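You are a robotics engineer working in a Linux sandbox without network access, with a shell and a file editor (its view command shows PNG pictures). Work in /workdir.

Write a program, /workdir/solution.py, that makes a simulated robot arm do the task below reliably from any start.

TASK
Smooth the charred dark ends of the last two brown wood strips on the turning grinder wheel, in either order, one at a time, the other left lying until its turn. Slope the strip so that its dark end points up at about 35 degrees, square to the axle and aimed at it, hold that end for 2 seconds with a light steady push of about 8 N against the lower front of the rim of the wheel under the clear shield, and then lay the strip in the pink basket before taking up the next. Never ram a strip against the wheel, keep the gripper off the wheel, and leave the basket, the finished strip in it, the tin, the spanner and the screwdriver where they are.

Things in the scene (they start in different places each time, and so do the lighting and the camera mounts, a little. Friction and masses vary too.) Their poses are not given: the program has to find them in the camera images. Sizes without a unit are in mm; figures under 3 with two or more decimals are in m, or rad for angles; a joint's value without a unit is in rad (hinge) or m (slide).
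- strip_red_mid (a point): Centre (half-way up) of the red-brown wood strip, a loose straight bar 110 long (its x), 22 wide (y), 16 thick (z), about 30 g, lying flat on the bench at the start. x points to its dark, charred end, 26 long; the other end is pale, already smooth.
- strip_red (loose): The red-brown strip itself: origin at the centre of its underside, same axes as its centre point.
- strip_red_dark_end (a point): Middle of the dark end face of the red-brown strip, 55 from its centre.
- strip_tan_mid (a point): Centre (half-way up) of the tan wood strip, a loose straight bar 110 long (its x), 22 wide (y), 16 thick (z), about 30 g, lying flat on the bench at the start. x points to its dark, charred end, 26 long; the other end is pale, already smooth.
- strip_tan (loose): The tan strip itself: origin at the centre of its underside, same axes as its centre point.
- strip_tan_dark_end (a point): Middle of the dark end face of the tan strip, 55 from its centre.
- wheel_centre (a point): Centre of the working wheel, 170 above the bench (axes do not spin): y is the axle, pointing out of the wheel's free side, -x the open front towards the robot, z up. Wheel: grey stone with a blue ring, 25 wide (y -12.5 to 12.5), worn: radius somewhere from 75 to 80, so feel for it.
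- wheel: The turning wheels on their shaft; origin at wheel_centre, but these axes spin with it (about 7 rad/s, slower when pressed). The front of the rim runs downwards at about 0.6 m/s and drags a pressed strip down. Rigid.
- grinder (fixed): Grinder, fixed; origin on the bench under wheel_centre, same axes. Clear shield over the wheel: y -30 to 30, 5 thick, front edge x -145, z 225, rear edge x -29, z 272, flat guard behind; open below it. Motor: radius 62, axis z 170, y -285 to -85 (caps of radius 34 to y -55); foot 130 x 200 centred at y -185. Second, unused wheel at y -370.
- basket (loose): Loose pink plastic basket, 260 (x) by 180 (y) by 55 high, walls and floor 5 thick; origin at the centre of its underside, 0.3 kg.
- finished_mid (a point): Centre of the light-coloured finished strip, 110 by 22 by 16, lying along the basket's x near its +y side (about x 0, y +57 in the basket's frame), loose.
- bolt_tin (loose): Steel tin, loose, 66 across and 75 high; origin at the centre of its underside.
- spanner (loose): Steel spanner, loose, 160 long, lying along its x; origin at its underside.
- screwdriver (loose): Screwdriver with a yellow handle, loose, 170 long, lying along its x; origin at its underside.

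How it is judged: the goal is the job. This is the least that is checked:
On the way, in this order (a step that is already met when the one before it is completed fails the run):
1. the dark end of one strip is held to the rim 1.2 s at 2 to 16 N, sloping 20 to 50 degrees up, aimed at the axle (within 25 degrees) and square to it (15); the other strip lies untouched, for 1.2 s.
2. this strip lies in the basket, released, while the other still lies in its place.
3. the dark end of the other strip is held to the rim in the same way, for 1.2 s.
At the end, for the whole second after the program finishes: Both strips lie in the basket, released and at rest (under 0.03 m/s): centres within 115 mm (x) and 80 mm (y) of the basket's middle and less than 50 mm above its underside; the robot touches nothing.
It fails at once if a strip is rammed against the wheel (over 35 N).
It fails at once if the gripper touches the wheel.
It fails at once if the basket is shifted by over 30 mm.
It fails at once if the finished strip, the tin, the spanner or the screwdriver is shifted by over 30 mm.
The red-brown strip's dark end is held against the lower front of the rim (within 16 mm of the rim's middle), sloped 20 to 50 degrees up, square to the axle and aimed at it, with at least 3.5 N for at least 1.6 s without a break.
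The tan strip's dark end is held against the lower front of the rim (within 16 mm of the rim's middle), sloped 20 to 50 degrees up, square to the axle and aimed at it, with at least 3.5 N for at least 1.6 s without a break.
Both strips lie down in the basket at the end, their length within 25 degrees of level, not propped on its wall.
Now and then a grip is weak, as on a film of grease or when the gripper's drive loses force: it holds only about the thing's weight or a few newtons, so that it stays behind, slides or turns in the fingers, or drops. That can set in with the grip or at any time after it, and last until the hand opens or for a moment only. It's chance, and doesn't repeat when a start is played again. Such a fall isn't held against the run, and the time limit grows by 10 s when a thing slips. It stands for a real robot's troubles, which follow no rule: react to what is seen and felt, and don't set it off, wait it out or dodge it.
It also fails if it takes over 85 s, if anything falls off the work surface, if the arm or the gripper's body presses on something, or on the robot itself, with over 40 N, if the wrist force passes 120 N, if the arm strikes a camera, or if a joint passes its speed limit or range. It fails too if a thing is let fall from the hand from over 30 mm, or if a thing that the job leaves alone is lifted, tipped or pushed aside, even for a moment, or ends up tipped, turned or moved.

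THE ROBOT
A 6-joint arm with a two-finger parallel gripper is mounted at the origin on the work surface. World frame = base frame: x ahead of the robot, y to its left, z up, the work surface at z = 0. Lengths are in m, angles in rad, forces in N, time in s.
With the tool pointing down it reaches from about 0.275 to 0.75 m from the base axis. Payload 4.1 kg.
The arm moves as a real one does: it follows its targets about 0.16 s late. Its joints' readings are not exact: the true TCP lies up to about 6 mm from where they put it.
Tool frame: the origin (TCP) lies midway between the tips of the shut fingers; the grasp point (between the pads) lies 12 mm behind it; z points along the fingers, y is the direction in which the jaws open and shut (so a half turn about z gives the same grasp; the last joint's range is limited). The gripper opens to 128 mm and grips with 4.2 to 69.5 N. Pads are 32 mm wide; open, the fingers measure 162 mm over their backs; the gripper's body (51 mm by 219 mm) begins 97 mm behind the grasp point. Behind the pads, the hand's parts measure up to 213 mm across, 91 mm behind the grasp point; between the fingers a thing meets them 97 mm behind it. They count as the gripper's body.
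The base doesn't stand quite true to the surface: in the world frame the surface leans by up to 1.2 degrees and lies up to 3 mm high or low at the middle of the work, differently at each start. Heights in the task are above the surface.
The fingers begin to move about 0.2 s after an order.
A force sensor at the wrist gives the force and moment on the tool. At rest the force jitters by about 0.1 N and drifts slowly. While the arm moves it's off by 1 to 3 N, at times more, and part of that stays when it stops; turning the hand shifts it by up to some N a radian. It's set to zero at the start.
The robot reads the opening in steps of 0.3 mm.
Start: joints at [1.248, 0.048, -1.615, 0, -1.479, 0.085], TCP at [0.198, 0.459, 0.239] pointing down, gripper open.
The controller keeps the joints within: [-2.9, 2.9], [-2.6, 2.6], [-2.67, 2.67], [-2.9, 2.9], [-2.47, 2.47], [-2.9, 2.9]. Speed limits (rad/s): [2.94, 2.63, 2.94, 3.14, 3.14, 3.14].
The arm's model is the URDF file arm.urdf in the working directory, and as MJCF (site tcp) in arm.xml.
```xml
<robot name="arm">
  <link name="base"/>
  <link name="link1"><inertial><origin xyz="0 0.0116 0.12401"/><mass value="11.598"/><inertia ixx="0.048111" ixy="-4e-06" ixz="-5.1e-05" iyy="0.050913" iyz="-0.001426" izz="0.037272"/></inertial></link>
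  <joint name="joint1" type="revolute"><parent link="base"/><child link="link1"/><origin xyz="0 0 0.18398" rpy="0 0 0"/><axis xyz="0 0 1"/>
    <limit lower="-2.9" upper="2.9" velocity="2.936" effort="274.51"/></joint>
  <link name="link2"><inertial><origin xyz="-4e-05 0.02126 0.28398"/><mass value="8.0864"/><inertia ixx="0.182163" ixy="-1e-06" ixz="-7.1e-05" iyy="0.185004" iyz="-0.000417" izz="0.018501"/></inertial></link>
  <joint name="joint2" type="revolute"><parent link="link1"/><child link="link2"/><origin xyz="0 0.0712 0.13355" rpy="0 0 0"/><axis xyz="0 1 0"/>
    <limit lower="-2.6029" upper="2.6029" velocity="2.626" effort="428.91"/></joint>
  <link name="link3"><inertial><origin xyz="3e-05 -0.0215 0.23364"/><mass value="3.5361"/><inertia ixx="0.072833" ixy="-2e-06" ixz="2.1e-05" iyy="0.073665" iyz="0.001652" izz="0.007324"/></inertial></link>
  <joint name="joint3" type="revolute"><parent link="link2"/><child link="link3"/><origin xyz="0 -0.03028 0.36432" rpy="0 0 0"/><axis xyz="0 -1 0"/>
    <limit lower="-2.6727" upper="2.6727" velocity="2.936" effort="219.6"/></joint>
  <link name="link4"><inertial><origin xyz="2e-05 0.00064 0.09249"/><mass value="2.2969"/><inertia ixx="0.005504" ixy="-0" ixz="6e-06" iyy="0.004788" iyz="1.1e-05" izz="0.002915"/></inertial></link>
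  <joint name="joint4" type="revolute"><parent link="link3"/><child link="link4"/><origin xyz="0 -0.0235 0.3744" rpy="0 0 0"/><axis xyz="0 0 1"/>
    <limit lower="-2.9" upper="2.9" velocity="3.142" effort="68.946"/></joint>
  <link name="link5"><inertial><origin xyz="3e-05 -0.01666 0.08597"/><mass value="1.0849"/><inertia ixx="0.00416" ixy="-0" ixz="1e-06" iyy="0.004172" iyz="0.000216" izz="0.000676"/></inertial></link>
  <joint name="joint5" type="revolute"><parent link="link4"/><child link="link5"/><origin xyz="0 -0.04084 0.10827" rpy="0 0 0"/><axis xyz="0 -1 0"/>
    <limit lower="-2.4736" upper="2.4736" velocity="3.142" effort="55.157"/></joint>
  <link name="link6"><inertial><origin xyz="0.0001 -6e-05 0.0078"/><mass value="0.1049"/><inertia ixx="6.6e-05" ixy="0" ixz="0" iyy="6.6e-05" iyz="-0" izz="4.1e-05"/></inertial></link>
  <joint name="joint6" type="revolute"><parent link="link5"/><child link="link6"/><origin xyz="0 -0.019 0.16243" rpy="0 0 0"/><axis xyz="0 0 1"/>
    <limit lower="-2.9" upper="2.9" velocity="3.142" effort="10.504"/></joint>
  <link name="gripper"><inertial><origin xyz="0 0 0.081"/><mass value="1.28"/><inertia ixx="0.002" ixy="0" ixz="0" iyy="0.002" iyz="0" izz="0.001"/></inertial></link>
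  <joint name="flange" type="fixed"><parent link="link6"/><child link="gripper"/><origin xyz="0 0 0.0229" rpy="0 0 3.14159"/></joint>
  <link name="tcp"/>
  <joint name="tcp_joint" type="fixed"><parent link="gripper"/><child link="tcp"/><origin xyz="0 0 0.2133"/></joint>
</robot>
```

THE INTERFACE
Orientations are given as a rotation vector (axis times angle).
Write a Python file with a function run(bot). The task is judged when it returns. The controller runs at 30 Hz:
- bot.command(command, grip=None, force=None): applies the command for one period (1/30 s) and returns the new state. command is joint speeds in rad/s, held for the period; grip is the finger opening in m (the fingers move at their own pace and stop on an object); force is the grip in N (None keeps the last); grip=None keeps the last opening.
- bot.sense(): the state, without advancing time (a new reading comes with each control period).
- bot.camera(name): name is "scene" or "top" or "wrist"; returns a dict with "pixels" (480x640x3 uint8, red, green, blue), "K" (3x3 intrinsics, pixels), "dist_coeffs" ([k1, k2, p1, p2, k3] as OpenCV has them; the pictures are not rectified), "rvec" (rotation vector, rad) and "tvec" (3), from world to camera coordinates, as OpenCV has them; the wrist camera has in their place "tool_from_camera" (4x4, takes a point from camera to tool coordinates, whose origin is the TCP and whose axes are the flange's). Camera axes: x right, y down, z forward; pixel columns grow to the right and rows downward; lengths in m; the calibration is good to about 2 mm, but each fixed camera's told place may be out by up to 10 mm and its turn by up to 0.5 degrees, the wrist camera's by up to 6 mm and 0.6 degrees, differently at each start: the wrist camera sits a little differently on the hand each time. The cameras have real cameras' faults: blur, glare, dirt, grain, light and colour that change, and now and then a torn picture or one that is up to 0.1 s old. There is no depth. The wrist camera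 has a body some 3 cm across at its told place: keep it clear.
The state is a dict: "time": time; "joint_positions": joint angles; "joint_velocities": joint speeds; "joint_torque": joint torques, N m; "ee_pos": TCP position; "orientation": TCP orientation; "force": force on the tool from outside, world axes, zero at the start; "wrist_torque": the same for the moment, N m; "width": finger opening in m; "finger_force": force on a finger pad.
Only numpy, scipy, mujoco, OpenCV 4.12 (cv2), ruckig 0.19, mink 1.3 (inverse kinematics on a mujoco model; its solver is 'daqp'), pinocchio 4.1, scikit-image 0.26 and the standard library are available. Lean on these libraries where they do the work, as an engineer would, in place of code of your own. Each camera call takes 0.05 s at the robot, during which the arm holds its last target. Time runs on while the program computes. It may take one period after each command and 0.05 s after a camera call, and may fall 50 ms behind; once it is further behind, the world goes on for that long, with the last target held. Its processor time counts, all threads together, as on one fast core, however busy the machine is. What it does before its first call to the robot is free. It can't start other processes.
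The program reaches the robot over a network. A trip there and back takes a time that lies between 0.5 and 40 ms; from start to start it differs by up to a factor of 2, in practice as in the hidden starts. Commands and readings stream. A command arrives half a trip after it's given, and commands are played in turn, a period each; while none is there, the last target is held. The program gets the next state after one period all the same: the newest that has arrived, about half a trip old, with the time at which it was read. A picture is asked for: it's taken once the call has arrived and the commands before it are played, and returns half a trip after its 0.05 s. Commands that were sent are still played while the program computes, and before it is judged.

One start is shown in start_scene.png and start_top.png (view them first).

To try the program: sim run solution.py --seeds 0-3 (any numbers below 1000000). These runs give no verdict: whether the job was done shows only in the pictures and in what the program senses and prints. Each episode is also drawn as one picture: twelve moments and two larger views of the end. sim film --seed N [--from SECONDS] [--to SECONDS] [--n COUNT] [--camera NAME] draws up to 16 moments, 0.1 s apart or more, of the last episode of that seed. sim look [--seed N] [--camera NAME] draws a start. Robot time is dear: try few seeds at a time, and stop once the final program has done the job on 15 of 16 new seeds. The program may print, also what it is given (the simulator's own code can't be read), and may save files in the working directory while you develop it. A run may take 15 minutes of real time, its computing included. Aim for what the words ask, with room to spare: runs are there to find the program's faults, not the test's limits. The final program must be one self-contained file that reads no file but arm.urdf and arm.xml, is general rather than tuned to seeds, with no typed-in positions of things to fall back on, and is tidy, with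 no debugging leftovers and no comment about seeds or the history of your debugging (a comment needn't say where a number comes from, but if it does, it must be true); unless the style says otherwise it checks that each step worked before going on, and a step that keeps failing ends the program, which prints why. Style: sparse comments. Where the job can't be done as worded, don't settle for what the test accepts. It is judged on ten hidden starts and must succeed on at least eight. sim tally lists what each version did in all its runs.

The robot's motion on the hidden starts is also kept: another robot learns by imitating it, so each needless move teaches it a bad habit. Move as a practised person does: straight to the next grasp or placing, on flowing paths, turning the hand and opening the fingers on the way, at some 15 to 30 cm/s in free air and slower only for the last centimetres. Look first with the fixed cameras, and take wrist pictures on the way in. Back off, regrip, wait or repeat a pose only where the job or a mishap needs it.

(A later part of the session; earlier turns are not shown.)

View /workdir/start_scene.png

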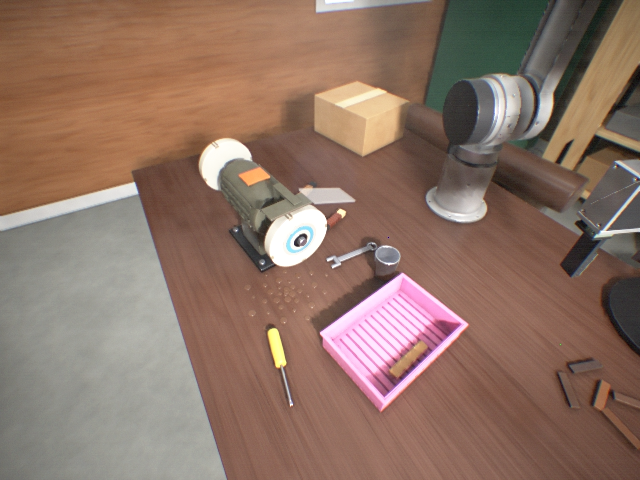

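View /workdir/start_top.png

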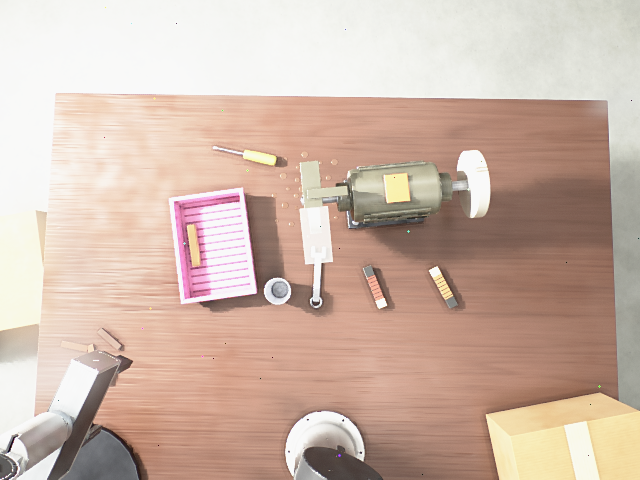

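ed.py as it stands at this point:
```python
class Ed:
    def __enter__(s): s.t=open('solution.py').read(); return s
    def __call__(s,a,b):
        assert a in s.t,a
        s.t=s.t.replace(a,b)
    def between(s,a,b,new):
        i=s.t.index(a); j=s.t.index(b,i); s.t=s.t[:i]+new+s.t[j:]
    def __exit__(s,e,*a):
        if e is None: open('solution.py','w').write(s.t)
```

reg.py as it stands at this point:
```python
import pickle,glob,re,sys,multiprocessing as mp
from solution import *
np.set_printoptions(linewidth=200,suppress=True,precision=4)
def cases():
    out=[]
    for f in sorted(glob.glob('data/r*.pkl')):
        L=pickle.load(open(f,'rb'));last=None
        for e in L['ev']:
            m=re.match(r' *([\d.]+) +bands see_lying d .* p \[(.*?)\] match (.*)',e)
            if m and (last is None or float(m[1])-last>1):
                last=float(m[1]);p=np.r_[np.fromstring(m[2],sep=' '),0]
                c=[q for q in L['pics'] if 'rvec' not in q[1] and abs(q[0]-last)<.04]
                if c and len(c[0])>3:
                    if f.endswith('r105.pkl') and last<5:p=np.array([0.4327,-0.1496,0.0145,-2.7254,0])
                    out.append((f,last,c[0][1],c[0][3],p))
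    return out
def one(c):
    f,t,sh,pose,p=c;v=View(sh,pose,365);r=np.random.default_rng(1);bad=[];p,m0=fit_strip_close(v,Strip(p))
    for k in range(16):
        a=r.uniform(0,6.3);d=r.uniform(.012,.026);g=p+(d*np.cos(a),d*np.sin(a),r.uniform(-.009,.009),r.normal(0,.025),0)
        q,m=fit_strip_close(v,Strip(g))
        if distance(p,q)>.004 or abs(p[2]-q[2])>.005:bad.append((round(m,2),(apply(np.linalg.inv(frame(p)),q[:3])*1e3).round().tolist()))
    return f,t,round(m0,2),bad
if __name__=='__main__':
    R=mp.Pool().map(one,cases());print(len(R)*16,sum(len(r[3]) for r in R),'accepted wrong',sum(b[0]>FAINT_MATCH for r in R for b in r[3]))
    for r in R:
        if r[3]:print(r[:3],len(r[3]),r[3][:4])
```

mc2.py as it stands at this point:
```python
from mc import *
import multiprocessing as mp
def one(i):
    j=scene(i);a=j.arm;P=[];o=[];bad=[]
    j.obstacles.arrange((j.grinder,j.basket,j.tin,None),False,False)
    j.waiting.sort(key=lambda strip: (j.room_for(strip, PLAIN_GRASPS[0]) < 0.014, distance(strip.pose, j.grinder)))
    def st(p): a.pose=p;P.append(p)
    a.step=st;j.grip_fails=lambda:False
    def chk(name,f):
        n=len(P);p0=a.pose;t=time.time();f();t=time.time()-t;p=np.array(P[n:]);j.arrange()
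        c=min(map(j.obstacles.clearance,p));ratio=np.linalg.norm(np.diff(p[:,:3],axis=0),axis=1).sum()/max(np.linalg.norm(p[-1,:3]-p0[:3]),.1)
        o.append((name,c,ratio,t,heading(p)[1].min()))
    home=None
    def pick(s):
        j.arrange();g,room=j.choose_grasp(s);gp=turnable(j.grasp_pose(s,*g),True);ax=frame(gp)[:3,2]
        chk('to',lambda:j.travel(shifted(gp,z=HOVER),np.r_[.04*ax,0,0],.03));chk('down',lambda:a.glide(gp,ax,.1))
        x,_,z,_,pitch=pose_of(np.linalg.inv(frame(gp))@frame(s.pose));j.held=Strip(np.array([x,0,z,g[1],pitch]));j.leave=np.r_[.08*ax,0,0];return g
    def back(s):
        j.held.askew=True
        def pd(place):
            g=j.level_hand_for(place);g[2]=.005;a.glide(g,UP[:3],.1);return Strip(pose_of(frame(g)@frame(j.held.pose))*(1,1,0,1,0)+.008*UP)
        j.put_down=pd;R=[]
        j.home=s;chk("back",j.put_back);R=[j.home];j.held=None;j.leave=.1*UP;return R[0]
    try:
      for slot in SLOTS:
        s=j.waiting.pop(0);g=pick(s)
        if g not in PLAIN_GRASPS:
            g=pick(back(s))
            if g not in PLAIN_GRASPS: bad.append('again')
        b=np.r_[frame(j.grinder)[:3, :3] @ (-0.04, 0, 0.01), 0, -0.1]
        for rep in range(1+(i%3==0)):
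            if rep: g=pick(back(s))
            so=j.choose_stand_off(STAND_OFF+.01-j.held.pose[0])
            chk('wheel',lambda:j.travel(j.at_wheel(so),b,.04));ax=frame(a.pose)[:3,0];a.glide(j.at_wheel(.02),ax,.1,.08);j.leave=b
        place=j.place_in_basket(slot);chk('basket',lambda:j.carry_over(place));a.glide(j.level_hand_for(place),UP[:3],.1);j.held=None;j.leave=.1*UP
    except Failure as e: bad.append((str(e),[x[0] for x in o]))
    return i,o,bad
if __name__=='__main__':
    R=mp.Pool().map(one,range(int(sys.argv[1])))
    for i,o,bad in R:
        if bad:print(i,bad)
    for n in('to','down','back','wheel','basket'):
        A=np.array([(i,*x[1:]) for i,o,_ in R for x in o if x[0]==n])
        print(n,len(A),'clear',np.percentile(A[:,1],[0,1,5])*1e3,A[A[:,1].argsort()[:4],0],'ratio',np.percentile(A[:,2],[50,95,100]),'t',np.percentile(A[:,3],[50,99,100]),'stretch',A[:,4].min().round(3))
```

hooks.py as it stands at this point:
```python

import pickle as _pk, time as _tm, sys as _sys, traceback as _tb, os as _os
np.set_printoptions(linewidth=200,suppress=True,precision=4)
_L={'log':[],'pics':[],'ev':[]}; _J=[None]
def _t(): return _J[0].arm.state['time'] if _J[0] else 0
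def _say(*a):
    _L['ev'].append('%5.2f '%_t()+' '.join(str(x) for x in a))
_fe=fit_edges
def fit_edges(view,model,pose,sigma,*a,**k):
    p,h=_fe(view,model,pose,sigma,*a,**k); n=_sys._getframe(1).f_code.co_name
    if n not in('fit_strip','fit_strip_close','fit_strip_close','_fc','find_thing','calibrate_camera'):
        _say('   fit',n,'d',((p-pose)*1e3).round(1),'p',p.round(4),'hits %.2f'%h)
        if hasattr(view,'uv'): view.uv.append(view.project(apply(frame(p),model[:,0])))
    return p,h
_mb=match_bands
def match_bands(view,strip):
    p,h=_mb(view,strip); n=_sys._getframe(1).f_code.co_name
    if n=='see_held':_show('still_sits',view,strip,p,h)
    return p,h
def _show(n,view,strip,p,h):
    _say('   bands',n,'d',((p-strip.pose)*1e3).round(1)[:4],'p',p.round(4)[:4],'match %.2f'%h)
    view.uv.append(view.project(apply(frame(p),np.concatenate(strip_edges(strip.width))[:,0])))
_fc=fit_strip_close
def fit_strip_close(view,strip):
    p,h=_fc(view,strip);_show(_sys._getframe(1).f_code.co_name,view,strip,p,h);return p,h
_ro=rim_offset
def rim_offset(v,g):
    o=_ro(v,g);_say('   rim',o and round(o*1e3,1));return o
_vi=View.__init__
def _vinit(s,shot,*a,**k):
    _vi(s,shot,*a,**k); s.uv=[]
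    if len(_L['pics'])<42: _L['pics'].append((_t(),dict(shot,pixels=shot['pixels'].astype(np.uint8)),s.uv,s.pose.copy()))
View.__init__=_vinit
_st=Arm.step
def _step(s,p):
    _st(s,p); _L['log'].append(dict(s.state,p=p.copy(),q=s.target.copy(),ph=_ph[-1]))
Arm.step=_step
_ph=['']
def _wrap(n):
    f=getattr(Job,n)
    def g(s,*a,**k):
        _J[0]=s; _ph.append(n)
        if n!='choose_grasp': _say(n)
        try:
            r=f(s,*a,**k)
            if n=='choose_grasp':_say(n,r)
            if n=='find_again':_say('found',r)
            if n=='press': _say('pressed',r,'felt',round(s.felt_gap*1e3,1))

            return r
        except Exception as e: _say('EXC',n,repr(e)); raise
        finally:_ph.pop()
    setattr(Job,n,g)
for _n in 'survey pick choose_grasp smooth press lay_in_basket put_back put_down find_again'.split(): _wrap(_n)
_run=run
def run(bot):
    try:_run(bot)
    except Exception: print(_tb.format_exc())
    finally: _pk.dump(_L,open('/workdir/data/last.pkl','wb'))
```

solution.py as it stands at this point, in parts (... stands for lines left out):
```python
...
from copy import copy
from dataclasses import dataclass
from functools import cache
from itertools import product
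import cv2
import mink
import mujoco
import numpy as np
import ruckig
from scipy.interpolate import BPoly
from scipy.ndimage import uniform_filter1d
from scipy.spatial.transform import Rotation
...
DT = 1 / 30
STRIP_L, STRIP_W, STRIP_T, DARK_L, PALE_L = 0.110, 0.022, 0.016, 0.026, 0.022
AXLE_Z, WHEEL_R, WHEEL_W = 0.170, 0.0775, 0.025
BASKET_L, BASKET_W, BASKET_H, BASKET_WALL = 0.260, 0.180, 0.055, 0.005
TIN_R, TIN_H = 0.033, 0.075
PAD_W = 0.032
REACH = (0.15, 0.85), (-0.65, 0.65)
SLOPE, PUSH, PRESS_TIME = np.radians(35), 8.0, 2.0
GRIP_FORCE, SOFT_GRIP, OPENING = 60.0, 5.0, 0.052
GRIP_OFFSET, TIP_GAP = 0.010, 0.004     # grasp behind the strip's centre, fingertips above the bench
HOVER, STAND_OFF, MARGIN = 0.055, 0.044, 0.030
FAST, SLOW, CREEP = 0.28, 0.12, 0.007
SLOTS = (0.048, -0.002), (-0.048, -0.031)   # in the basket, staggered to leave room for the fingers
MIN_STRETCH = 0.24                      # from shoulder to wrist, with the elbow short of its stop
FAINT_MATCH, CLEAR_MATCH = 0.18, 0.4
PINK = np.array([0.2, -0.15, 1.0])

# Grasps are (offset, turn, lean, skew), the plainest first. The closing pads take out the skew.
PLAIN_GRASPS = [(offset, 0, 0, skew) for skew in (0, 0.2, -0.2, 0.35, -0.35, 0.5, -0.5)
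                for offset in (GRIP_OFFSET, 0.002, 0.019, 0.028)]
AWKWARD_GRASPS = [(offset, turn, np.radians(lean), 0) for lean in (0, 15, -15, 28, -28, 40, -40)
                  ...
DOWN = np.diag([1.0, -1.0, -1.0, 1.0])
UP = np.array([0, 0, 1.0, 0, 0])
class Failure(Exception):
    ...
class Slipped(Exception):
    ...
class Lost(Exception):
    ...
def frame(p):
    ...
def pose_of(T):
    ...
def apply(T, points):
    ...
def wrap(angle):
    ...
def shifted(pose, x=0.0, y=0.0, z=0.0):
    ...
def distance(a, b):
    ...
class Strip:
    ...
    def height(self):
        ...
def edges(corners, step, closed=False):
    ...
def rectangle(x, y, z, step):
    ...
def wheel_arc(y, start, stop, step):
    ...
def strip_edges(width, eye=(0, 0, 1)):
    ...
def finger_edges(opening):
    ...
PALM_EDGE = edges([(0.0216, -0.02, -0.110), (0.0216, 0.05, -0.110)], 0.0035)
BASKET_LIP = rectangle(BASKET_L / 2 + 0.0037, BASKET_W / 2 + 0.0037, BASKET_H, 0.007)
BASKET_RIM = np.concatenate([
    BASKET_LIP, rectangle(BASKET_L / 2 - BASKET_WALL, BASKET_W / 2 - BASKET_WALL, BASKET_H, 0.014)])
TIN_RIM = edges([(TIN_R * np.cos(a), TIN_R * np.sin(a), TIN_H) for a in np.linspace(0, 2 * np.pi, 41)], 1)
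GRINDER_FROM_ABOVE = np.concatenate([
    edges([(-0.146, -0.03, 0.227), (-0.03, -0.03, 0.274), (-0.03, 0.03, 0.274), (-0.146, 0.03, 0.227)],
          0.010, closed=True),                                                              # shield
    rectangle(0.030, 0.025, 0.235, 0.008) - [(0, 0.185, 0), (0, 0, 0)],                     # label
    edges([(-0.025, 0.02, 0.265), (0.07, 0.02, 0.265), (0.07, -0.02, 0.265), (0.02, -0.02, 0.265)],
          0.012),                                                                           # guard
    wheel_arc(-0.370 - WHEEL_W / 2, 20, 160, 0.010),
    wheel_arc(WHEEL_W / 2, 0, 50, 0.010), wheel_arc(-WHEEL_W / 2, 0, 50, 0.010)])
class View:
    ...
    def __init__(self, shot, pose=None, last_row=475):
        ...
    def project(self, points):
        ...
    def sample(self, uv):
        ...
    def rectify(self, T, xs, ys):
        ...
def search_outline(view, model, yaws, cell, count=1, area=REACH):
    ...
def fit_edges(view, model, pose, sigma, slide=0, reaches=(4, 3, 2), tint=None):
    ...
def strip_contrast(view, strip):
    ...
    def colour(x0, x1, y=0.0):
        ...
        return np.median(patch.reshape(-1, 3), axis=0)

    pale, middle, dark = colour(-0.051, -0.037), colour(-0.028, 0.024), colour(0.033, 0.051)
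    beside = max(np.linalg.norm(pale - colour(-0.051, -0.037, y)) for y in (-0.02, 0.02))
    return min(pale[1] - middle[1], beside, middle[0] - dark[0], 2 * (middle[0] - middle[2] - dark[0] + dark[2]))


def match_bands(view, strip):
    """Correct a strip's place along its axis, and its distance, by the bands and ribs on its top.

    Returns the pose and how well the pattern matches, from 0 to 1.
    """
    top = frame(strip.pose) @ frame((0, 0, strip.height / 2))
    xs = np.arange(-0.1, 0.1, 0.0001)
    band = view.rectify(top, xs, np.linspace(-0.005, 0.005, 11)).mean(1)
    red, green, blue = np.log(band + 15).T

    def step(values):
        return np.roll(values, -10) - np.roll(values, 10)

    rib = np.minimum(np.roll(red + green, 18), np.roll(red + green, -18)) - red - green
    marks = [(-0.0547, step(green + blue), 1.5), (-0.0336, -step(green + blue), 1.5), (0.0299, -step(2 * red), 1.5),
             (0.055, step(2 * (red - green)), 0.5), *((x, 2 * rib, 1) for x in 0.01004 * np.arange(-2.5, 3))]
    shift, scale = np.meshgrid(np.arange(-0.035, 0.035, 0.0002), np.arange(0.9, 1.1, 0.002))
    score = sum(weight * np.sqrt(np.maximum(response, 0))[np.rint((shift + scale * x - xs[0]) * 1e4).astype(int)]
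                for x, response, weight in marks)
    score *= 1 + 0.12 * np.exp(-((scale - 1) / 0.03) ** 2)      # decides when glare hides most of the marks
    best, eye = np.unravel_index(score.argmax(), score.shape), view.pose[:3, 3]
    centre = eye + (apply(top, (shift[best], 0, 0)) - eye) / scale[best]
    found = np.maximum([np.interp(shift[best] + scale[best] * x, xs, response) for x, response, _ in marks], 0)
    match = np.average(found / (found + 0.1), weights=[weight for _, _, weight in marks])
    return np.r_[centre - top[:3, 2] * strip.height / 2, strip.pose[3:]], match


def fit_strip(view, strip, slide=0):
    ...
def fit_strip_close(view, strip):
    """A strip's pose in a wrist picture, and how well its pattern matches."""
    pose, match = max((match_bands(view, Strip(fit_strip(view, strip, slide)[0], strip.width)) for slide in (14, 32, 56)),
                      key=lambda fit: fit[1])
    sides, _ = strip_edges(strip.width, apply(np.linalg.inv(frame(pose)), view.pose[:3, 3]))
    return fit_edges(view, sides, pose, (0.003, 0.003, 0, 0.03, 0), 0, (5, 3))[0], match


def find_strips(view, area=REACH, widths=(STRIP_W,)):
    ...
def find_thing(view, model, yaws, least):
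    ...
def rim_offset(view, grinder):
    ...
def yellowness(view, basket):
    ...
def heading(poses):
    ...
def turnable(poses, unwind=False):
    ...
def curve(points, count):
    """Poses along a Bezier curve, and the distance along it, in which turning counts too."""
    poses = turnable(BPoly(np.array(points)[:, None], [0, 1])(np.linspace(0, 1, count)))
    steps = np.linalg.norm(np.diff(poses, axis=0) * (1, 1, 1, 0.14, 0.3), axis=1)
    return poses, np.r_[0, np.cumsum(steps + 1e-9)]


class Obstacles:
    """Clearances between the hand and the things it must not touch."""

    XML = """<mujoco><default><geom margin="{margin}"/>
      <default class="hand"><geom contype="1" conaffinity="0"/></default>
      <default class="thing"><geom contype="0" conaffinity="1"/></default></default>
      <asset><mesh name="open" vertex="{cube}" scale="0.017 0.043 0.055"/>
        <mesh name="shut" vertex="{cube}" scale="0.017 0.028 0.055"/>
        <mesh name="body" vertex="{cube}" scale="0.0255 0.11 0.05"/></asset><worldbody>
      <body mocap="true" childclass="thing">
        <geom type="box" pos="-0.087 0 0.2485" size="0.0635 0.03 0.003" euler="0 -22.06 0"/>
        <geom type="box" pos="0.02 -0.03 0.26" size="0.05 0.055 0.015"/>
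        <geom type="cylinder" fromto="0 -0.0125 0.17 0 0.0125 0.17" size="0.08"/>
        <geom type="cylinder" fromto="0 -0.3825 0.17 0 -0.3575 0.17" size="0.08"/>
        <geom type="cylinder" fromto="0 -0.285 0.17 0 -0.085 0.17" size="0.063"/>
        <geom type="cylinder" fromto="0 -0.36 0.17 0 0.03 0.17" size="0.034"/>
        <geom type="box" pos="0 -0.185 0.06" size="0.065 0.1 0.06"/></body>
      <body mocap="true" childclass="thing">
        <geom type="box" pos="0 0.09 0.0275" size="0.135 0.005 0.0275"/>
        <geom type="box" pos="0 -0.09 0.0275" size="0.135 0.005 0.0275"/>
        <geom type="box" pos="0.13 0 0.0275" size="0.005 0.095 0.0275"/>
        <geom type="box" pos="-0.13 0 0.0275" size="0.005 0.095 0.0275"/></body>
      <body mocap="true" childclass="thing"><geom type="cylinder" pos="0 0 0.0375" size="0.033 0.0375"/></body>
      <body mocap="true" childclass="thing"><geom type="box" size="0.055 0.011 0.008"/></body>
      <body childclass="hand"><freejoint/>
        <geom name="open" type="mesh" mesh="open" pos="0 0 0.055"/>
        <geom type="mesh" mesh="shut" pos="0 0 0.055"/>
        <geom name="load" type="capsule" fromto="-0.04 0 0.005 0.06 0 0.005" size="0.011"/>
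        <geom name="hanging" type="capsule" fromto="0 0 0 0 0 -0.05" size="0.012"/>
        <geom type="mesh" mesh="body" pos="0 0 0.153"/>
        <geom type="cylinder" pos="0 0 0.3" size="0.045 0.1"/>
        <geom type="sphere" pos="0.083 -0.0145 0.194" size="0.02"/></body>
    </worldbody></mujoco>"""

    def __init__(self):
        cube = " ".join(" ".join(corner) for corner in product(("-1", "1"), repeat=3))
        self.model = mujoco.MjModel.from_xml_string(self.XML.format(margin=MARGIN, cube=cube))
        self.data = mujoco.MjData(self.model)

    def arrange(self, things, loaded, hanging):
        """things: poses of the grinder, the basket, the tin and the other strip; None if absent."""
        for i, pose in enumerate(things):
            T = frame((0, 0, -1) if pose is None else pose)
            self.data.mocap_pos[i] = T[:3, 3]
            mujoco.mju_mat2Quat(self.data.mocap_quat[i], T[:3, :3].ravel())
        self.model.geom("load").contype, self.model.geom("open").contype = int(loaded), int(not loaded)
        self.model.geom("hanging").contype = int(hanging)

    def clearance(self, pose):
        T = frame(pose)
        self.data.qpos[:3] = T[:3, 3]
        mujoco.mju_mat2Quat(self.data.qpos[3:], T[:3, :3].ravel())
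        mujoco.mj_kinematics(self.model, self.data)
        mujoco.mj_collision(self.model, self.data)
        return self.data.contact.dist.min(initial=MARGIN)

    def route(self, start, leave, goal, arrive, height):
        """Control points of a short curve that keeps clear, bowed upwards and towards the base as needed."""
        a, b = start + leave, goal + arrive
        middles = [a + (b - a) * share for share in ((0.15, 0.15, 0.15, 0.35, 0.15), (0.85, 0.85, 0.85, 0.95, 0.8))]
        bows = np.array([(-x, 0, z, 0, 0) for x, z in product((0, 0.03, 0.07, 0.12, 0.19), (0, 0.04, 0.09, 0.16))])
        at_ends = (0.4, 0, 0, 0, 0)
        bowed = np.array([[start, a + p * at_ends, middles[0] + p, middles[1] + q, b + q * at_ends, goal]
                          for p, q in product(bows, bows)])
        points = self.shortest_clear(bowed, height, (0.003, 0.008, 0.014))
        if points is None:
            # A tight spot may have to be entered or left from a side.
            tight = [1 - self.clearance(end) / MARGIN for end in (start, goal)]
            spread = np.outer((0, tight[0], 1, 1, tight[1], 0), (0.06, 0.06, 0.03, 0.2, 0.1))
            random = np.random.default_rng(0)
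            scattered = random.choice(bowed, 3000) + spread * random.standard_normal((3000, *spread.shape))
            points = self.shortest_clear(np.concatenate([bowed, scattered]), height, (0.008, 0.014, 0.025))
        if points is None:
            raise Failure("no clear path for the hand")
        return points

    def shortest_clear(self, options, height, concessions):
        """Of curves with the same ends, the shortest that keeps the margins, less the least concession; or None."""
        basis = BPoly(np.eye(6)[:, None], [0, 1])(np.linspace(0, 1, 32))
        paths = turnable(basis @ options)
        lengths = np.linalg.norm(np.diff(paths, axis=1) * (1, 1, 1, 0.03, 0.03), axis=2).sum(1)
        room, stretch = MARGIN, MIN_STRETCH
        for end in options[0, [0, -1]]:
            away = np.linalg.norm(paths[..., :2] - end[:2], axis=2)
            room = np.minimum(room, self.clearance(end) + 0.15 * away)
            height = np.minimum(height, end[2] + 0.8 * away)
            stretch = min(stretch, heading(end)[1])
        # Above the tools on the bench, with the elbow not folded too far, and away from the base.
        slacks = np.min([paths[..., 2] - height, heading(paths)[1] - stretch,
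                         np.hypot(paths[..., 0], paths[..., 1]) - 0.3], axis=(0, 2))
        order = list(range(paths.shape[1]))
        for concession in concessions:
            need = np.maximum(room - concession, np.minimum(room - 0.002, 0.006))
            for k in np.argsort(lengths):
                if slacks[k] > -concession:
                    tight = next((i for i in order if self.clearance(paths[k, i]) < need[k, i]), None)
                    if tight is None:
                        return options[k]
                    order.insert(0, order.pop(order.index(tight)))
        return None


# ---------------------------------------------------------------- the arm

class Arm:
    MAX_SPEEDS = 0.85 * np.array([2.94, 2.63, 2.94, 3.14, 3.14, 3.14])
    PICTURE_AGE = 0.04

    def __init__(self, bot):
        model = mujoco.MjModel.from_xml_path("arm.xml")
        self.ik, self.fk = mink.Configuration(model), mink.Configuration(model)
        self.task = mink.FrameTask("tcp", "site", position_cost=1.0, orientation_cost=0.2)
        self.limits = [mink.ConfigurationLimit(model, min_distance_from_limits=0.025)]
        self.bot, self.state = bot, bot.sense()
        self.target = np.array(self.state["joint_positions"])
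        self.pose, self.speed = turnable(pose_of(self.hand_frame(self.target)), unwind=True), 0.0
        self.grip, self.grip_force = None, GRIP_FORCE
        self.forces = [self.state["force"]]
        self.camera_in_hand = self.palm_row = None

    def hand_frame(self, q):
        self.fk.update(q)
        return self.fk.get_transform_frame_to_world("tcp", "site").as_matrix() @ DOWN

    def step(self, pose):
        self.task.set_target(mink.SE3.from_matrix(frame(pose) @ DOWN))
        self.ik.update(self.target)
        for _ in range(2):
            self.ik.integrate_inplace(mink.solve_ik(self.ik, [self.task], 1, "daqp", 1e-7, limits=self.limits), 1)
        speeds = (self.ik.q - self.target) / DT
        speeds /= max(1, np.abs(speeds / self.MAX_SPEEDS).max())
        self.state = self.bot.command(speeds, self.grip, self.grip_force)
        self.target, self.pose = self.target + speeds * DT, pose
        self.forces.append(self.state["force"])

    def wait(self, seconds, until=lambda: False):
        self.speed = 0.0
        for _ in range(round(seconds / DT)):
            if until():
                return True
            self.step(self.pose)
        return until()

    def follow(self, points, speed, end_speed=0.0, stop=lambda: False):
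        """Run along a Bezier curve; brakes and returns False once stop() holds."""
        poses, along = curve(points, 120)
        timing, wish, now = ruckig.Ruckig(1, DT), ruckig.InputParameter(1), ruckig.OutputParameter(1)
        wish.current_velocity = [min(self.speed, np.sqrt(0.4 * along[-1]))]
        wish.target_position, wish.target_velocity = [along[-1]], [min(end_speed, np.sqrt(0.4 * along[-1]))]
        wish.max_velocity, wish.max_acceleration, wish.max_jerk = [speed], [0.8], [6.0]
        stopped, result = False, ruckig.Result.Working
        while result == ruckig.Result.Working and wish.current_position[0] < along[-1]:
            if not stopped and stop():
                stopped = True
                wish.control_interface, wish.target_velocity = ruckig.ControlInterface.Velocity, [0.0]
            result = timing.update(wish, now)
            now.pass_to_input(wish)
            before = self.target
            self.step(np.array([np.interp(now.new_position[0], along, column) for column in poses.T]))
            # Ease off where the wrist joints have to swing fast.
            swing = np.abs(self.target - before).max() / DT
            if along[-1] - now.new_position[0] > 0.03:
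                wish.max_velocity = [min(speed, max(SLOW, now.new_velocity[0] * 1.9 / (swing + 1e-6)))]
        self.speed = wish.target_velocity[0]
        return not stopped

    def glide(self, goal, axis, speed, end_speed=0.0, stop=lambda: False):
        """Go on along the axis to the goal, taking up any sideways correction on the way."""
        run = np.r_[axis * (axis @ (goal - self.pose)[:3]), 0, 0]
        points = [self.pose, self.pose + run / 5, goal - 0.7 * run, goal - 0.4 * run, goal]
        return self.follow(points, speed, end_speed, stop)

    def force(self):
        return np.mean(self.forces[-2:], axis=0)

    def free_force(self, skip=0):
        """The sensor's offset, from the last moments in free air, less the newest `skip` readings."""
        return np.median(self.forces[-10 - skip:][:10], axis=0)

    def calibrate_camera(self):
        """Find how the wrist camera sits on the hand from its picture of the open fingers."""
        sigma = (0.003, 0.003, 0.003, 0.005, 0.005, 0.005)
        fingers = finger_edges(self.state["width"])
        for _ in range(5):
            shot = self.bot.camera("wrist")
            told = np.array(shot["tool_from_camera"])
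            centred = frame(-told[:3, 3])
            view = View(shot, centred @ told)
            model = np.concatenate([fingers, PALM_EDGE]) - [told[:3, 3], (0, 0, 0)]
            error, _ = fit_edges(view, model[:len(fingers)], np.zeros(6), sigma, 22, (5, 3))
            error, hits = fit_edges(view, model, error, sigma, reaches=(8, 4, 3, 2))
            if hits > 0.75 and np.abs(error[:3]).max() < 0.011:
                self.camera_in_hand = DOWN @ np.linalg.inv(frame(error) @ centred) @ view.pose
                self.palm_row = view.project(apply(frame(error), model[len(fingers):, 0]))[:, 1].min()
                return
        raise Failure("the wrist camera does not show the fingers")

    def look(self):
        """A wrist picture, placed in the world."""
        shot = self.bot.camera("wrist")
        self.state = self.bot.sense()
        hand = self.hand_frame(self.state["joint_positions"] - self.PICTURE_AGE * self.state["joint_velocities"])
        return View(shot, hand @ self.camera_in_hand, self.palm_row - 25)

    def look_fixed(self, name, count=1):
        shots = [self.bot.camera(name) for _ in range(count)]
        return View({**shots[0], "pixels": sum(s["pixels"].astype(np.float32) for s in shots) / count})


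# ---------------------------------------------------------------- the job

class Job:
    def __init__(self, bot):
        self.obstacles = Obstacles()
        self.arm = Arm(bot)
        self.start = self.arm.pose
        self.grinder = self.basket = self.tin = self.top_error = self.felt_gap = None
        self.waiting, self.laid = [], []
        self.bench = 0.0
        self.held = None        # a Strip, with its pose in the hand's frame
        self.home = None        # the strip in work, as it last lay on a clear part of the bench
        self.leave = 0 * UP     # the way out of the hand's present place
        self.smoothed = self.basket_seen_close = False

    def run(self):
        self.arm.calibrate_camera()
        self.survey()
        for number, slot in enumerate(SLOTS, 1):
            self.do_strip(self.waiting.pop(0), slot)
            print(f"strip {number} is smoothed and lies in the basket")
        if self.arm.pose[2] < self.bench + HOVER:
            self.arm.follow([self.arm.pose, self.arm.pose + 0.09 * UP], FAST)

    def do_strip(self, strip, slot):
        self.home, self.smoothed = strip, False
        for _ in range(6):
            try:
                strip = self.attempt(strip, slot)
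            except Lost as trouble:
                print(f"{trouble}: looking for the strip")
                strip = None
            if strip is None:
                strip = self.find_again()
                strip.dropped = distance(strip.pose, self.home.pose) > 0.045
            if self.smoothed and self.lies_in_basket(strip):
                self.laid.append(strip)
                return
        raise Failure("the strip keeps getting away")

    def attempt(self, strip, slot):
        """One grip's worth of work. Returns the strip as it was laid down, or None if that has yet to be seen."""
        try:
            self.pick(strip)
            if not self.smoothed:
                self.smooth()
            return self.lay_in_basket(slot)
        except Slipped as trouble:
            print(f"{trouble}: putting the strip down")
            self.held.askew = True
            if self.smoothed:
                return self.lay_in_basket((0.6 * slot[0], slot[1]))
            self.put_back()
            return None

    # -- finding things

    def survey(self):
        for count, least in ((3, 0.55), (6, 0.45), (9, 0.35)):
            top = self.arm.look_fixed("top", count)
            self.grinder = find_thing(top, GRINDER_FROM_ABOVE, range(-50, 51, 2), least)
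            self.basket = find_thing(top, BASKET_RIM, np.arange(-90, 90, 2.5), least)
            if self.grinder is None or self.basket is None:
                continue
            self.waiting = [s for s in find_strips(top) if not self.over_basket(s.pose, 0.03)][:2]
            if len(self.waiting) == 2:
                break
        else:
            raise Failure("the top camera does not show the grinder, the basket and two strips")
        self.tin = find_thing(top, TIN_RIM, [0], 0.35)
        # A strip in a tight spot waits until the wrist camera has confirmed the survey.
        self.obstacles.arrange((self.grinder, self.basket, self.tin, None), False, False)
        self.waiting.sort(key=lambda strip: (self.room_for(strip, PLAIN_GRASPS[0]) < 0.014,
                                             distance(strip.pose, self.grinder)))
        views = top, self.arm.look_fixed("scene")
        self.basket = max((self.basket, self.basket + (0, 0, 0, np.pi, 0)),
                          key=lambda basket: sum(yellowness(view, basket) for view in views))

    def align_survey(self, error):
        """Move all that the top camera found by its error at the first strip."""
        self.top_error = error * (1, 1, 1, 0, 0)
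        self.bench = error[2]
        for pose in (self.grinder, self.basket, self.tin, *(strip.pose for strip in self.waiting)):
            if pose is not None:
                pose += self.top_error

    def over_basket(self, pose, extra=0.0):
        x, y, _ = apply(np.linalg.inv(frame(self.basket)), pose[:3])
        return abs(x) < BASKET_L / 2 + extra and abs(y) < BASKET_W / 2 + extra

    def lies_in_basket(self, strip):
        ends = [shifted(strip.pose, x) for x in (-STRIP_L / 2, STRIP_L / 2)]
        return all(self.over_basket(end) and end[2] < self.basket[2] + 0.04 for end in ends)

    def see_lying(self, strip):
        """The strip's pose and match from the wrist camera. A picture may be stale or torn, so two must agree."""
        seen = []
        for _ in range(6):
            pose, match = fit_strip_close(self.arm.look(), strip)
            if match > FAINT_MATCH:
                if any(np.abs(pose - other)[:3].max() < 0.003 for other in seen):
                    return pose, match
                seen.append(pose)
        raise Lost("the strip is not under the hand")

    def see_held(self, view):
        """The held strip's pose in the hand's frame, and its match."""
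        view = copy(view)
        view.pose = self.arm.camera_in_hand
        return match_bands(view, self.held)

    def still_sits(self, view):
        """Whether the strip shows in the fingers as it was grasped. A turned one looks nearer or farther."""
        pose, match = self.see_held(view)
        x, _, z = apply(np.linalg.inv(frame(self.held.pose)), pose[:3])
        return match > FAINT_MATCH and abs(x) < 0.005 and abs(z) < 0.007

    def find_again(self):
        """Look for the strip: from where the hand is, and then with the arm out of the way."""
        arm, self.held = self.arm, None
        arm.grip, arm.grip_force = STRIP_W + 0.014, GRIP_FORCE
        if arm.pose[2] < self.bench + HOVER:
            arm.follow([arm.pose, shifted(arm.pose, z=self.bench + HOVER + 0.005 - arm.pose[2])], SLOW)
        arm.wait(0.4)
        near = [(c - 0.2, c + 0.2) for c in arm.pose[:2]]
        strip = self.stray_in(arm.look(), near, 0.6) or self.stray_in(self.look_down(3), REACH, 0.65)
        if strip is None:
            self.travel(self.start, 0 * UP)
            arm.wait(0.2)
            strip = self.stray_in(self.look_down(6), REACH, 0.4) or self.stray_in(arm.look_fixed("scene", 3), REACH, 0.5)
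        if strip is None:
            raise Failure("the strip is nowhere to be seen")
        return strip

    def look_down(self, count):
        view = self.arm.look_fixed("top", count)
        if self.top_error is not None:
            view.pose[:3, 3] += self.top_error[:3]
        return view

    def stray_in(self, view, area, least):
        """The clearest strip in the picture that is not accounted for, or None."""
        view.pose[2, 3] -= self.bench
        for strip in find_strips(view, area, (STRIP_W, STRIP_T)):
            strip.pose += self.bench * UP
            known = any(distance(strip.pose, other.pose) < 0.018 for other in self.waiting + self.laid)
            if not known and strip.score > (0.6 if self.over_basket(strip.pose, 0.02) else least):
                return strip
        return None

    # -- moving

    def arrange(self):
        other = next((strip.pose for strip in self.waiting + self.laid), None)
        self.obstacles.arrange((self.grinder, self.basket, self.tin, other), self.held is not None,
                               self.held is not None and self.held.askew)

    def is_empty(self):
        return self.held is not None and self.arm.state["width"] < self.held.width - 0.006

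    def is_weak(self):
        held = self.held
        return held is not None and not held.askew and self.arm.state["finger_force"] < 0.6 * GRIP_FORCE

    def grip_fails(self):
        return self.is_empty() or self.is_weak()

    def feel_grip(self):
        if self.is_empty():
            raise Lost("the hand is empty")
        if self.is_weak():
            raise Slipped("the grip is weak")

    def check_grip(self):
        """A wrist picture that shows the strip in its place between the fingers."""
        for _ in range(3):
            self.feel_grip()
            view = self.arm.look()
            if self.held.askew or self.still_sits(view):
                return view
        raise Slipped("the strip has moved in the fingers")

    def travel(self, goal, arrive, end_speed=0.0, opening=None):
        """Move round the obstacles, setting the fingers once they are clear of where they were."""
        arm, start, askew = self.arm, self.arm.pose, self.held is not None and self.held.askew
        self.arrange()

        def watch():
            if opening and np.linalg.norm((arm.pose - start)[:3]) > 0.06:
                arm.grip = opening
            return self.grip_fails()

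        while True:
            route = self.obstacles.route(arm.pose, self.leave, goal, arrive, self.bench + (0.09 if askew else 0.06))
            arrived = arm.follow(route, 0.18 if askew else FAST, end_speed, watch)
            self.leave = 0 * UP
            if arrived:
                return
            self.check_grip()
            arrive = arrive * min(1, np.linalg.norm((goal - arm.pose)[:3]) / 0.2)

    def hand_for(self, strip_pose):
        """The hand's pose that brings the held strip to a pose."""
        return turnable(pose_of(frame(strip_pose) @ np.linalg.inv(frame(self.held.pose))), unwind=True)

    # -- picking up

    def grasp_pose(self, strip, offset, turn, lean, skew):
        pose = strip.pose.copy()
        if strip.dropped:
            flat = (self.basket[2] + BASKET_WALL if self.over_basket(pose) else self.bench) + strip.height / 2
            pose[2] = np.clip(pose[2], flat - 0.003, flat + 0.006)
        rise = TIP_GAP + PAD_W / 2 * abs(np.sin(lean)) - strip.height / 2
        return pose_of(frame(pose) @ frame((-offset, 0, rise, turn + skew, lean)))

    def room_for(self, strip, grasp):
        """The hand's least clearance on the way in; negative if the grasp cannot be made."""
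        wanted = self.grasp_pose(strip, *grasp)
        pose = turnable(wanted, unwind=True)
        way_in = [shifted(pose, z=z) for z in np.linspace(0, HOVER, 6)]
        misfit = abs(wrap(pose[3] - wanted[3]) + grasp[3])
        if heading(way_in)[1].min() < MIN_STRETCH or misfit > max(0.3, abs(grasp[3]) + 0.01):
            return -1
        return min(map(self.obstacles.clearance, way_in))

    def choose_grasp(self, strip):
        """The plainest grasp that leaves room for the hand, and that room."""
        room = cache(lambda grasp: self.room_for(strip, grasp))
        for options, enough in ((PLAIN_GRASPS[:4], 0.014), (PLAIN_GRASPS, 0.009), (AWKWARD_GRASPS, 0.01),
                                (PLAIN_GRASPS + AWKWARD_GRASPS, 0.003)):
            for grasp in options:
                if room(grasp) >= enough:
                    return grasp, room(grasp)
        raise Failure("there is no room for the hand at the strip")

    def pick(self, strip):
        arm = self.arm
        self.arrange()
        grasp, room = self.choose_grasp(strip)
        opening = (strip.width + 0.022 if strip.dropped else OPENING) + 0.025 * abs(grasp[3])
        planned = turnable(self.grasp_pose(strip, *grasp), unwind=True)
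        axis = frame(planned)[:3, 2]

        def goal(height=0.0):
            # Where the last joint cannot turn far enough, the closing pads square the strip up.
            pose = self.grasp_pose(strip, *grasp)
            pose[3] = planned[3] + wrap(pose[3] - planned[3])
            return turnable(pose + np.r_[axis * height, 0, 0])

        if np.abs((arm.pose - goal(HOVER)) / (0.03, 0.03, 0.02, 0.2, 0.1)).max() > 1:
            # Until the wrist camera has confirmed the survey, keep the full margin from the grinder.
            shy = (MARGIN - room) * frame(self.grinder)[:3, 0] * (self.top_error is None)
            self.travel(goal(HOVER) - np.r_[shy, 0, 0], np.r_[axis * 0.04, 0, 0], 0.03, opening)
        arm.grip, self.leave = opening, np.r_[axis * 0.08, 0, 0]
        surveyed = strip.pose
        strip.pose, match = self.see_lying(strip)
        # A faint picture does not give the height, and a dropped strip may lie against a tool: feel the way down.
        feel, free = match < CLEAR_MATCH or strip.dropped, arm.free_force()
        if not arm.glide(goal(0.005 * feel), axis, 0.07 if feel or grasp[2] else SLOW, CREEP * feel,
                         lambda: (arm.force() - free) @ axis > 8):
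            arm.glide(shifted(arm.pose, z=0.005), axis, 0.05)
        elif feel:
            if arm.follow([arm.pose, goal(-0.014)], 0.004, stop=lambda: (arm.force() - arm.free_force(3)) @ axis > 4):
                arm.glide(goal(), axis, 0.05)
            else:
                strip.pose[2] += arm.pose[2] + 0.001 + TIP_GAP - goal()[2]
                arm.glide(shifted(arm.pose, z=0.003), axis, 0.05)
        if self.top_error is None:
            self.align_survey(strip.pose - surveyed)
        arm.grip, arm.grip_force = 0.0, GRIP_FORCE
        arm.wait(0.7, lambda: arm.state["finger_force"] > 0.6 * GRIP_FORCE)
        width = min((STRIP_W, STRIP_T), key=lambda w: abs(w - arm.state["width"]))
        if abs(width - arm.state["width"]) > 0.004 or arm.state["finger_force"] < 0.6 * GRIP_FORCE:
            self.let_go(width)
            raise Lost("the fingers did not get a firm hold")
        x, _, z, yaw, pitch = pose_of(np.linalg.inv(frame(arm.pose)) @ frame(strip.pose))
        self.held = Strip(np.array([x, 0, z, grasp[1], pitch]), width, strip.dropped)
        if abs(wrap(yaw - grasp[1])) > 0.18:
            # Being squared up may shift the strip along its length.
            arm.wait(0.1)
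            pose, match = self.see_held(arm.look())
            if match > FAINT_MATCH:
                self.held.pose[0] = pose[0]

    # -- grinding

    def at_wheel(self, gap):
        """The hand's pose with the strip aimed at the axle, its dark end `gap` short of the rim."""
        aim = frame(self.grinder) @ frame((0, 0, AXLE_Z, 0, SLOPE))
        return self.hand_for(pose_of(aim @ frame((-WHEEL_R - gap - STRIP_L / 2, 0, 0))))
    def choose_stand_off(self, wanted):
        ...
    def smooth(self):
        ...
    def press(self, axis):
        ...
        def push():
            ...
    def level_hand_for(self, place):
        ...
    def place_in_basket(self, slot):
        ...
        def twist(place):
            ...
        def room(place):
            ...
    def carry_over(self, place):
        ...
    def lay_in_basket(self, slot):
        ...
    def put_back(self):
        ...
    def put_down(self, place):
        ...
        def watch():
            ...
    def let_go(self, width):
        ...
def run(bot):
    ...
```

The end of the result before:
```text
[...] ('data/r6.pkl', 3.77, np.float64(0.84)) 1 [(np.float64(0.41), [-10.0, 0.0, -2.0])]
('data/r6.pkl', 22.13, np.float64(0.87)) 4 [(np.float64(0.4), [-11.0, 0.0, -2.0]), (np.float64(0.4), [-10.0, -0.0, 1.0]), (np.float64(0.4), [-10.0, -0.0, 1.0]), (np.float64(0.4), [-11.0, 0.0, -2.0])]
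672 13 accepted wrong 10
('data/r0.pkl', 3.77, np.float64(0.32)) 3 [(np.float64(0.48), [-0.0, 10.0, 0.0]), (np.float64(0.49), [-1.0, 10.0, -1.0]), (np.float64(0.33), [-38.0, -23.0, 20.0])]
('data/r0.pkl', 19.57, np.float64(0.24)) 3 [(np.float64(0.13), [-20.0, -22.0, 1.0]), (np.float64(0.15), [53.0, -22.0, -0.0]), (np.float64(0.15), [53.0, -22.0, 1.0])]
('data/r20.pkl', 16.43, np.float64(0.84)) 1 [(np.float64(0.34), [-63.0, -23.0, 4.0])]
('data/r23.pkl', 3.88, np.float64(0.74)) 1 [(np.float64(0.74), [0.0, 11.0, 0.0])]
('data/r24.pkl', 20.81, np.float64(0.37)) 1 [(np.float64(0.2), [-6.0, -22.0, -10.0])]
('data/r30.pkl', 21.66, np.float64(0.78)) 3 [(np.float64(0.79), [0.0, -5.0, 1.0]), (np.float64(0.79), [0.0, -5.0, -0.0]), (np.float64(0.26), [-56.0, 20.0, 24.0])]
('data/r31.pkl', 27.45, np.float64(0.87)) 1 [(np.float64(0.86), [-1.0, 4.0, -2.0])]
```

```bash
cd /workdir && python - <<'E'
from ed import Ed
with Ed() as r:
    r("def match_bands(view, strip):","def match_bands(view, strip, reach):")
    r("np.arange(-0.035, 0.035, 0.0002)","np.arange(-reach, reach, 0.0002)")
    r("""    pose, match = max((match_bands(view, Strip(fit_strip(view, strip, slide)[0], strip.width)) for slide in (14, 32, 56)),
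                      key=lambda fit: fit[1])
""","""    outlines = [Strip(fit_strip(view, strip, slide)[0], strip.width) for slide in (14, 32, 56)]
    pose, match = max((match_bands(view, outline, 0.035) for outline in outlines), key=lambda fit: fit[1])
""")
    r("return match_bands(view, self.held)","return match_bands(view, self.held, 0.02)")
    r("FAINT_MATCH, CLEAR_MATCH = 0.18, 0.4","FAINT_MATCH, CLEAR_MATCH, SURE_MATCH = 0.18, 0.4, 0.55")
    r("""            if match > FAINT_MATCH:
                if any(""","""            if match > FAINT_MATCH and distance(pose, strip.pose) < 0.035:
                if any(""")
    r("        surveyed = strip.pose\n","        surveyed = self.home.pose\n")
    r.between("        if self.top_error is None:\n            self.align_survey","    # -- grinding",'''        firm = self.close_on(strip, grasp[1], match)
        if self.top_error is None:
            self.align_survey(strip.pose - surveyed)
        if not firm:
            self.let_go(self.held.width)
            raise Lost("the fingers did not get a firm hold")

    def close_on(self, strip, turn, match):
        """Shut the fingers and note how the strip sits in them; returns whether the hold is firm."""
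        arm = self.arm
        arm.grip, arm.grip_force = 0.0, GRIP_FORCE
        firm = arm.wait(0.7, lambda: arm.state["finger_force"] > 0.6 * GRIP_FORCE)
        width = min((STRIP_W, STRIP_T), key=lambda w: abs(w - arm.state["width"]))
        x, _, z, yaw, pitch = pose_of(np.linalg.inv(frame(arm.pose)) @ frame(strip.pose))
        self.held = Strip(np.array([x, 0, z, turn, pitch]), width, strip.dropped)
        if not firm or abs(width - arm.state["width"]) > 0.004:
            return False
        # Being squared up may shift the strip along its length, and a poor match may be a rib out.
        squared = abs(wrap(yaw - turn)) > 0.18
        if squared or match < SURE_MATCH:
            arm.wait(0.1)
            pose, close_match = self.see_held(arm.look())
            if close_match > (FAINT_MATCH if squared else match):
                self.held.pose[0] = pose[0]
                strip.pose[:3] += frame(arm.pose)[:3, 0] * (pose[0] - x)
        return True

''')
    r("""        near = [(c - 0.2, c + 0.2) for c in arm.pose[:2]]
        strip = self.stray_in(arm.look(), near, 0.6) or self.stray_in(self.look_down(3), REACH, 0.65)
""","""        view, near = arm.look(), [(c - 0.2, c + 0.2) for c in arm.pose[:2]]
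        strip = self.stray_in(view, near, 0.6) or self.at_home(view) or self.stray_in(self.look_down(3), REACH, 0.65)
""")
    r("""    def look_down(self, count):""","""    def at_home(self, view):
        \"\"\"The strip, if the wrist picture shows it where it last lay; else None.\"\"\"
        if distance(self.arm.pose, self.home.pose) > 0.1:
            return None
        pose, match = fit_strip_close(view, self.home)
        return Strip(pose, self.home.width) if match > CLEAR_MATCH and distance(pose, self.home.pose) < 0.03 else None

    def look_down(self, count):""")
    r("""        view.pose[2, 3] -= self.bench
""","""        view = copy(view)
        view.pose = frame(-self.bench * UP) @ view.pose
""")
    r("""    def clearance(self, pose):
        T = frame(pose)""","""    def gaps(self, pose):
        \"\"\"The hand's distance from each part of the things, up to the margin.\"\"\"
        T = frame(pose)""")
    r("""        return self.data.contact.dist.min(initial=MARGIN)
""","""        gaps = np.full(self.model.ngeom, MARGIN)
        np.minimum.at(gaps, self.data.contact.geom.min(1), self.data.contact.dist)
        return gaps

    def clearance(self, pose):
        return self.gaps(pose).min()
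""")
    r.between("        basis = BPoly(np.eye(6)[:, None], [0, 1])(np.linspace(0, 1, 32))","# ---------------------------------------------------------------- the arm",'''        basis = BPoly(np.eye(6)[:, None], [0, 1])(np.linspace(0, 1, 64))
        paths, ends = turnable(basis @ options), options[0, [0, -1]]
        lengths = np.linalg.norm(np.diff(paths, axis=1) * (1, 1, 1, 0.03, 0.03), axis=2).sum(1)
        away = np.linalg.norm(paths[..., None, :2] - ends[:, :2], axis=3)
        # Above the tools on the bench, with the elbow not folded too far, and away from the base.
        slacks = np.min([paths[..., 2] - np.minimum(height, (ends[:, 2] + 0.8 * away).min(2)),
                         heading(paths)[1] - min(MIN_STRETCH, *heading(ends)[1]),
                         np.hypot(paths[..., 0], paths[..., 1]) - 0.3], axis=(0, 2))
        at_start, at_goal = map(self.gaps, ends)

        def too_close(k, i, concession):
            # A part that is near an end of the path may be that near there, but only there.
            room = np.minimum(at_start + 0.15 * away[k, i, 0], at_goal + 0.15 * away[k, i, 1]).clip(None, MARGIN)
            return (self.gaps(paths[k, i]) < np.maximum(room - concession, np.minimum(room - 0.002, 0.006))).any()

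        order = list(range(paths.shape[1]))
        for concession in concessions:
            for k in np.argsort(lengths):
                if slacks[k] > -concession:
                    tight = next((i for i in order if too_close(k, i, concession)), None)
                    if tight is None:
                        return options[k]
                    order.insert(0, order.pop(order.index(tight)))
        return None


''')
E
sed -i 's/def match_bands(view,strip):/def match_bands(view,strip,r):/; s/p,h=_mb(view,strip);/p,h=_mb(view,strip,r);/' hooks.py
python - <<'E'
s=open('mc2.py').read()
s=s.replace("c=min(map(j.obstacles.clearance,p));","G=np.array([j.obstacles.gaps(q) for q in p]);c=G[:,:12].min();sh=G[:,0].min()-min(G[0,0],G[-1,0],.03);")
s=s.replace("heading(p)[1].min()))","heading(p)[1].min(),sh,G[:,0].min()))")
s=s.replace("j.held=None;j.leave=.1*UP\n    except","j.laid.append(Strip(place+.008*UP));j.held=None;j.leave=.1*UP\n    except")
s=s.replace("A[:,4].min().round(3))","A[:,4].min().round(3),'shield loss',np.percentile(A[:,5],[0,1,5,20])*1e3,'shield',np.percentile(A[:,6],[0,1,5,20])*1e3)")
open('mc2.py','w').write(s)
E
python mc2.py 600; python reg.py | head -1
```

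```text
to 1611 clear [ 6.428  9.621 14.78 ] [582. 424. 350. 575.] ratio [1.221 1.349 1.814] t [0.015 0.598 1.205] stretch 0.284 shield loss [-14.369  -7.716  -3.219  -1.614] shield [ 6.428  9.726 15.318 27.264]
down 1611 clear [ 9.061 10.153 14.281] [ 92. 177. 396. 328.] ratio [0.54 0.54 0.54] t [0.001 0.001 0.001] stretch 0.292 shield loss [-7.733 -0.001 -0.     0.   ] shield [ 9.061 10.269 15.361 30.   ]
back 411 clear [-15.666   4.6     6.46 ] [126. 126. 279. 483.] ratio [1.653 2.189 4.38 ] t [0.015 0.05  0.173] stretch 0.243 shield loss [-10.698  -5.945  -2.781   0.   ] shield [13.961 19.806 26.168 30.   ]
wheel 1600 clear [-15.832   6.575  11.505] [126. 126. 126. 126.] ratio [1.275 2.111 3.602] t [0.013 0.221 0.431] stretch 0.236 shield loss [-13.81   -9.968  -3.909  -0.768] shield [ 7.891 16.057 20.604 28.579]
basket 1200 clear [-14.843   5.056  11.512] [126. 126. 175. 535.] ratio [1.3   1.51  1.844] t [0.036 0.383 0.479] stretch 0.239 shield loss [-13.973 -10.529  -5.91   -2.57 ] shield [10.319 19.328 24.011 27.42 ]
672 13 accepted wrong 10
```

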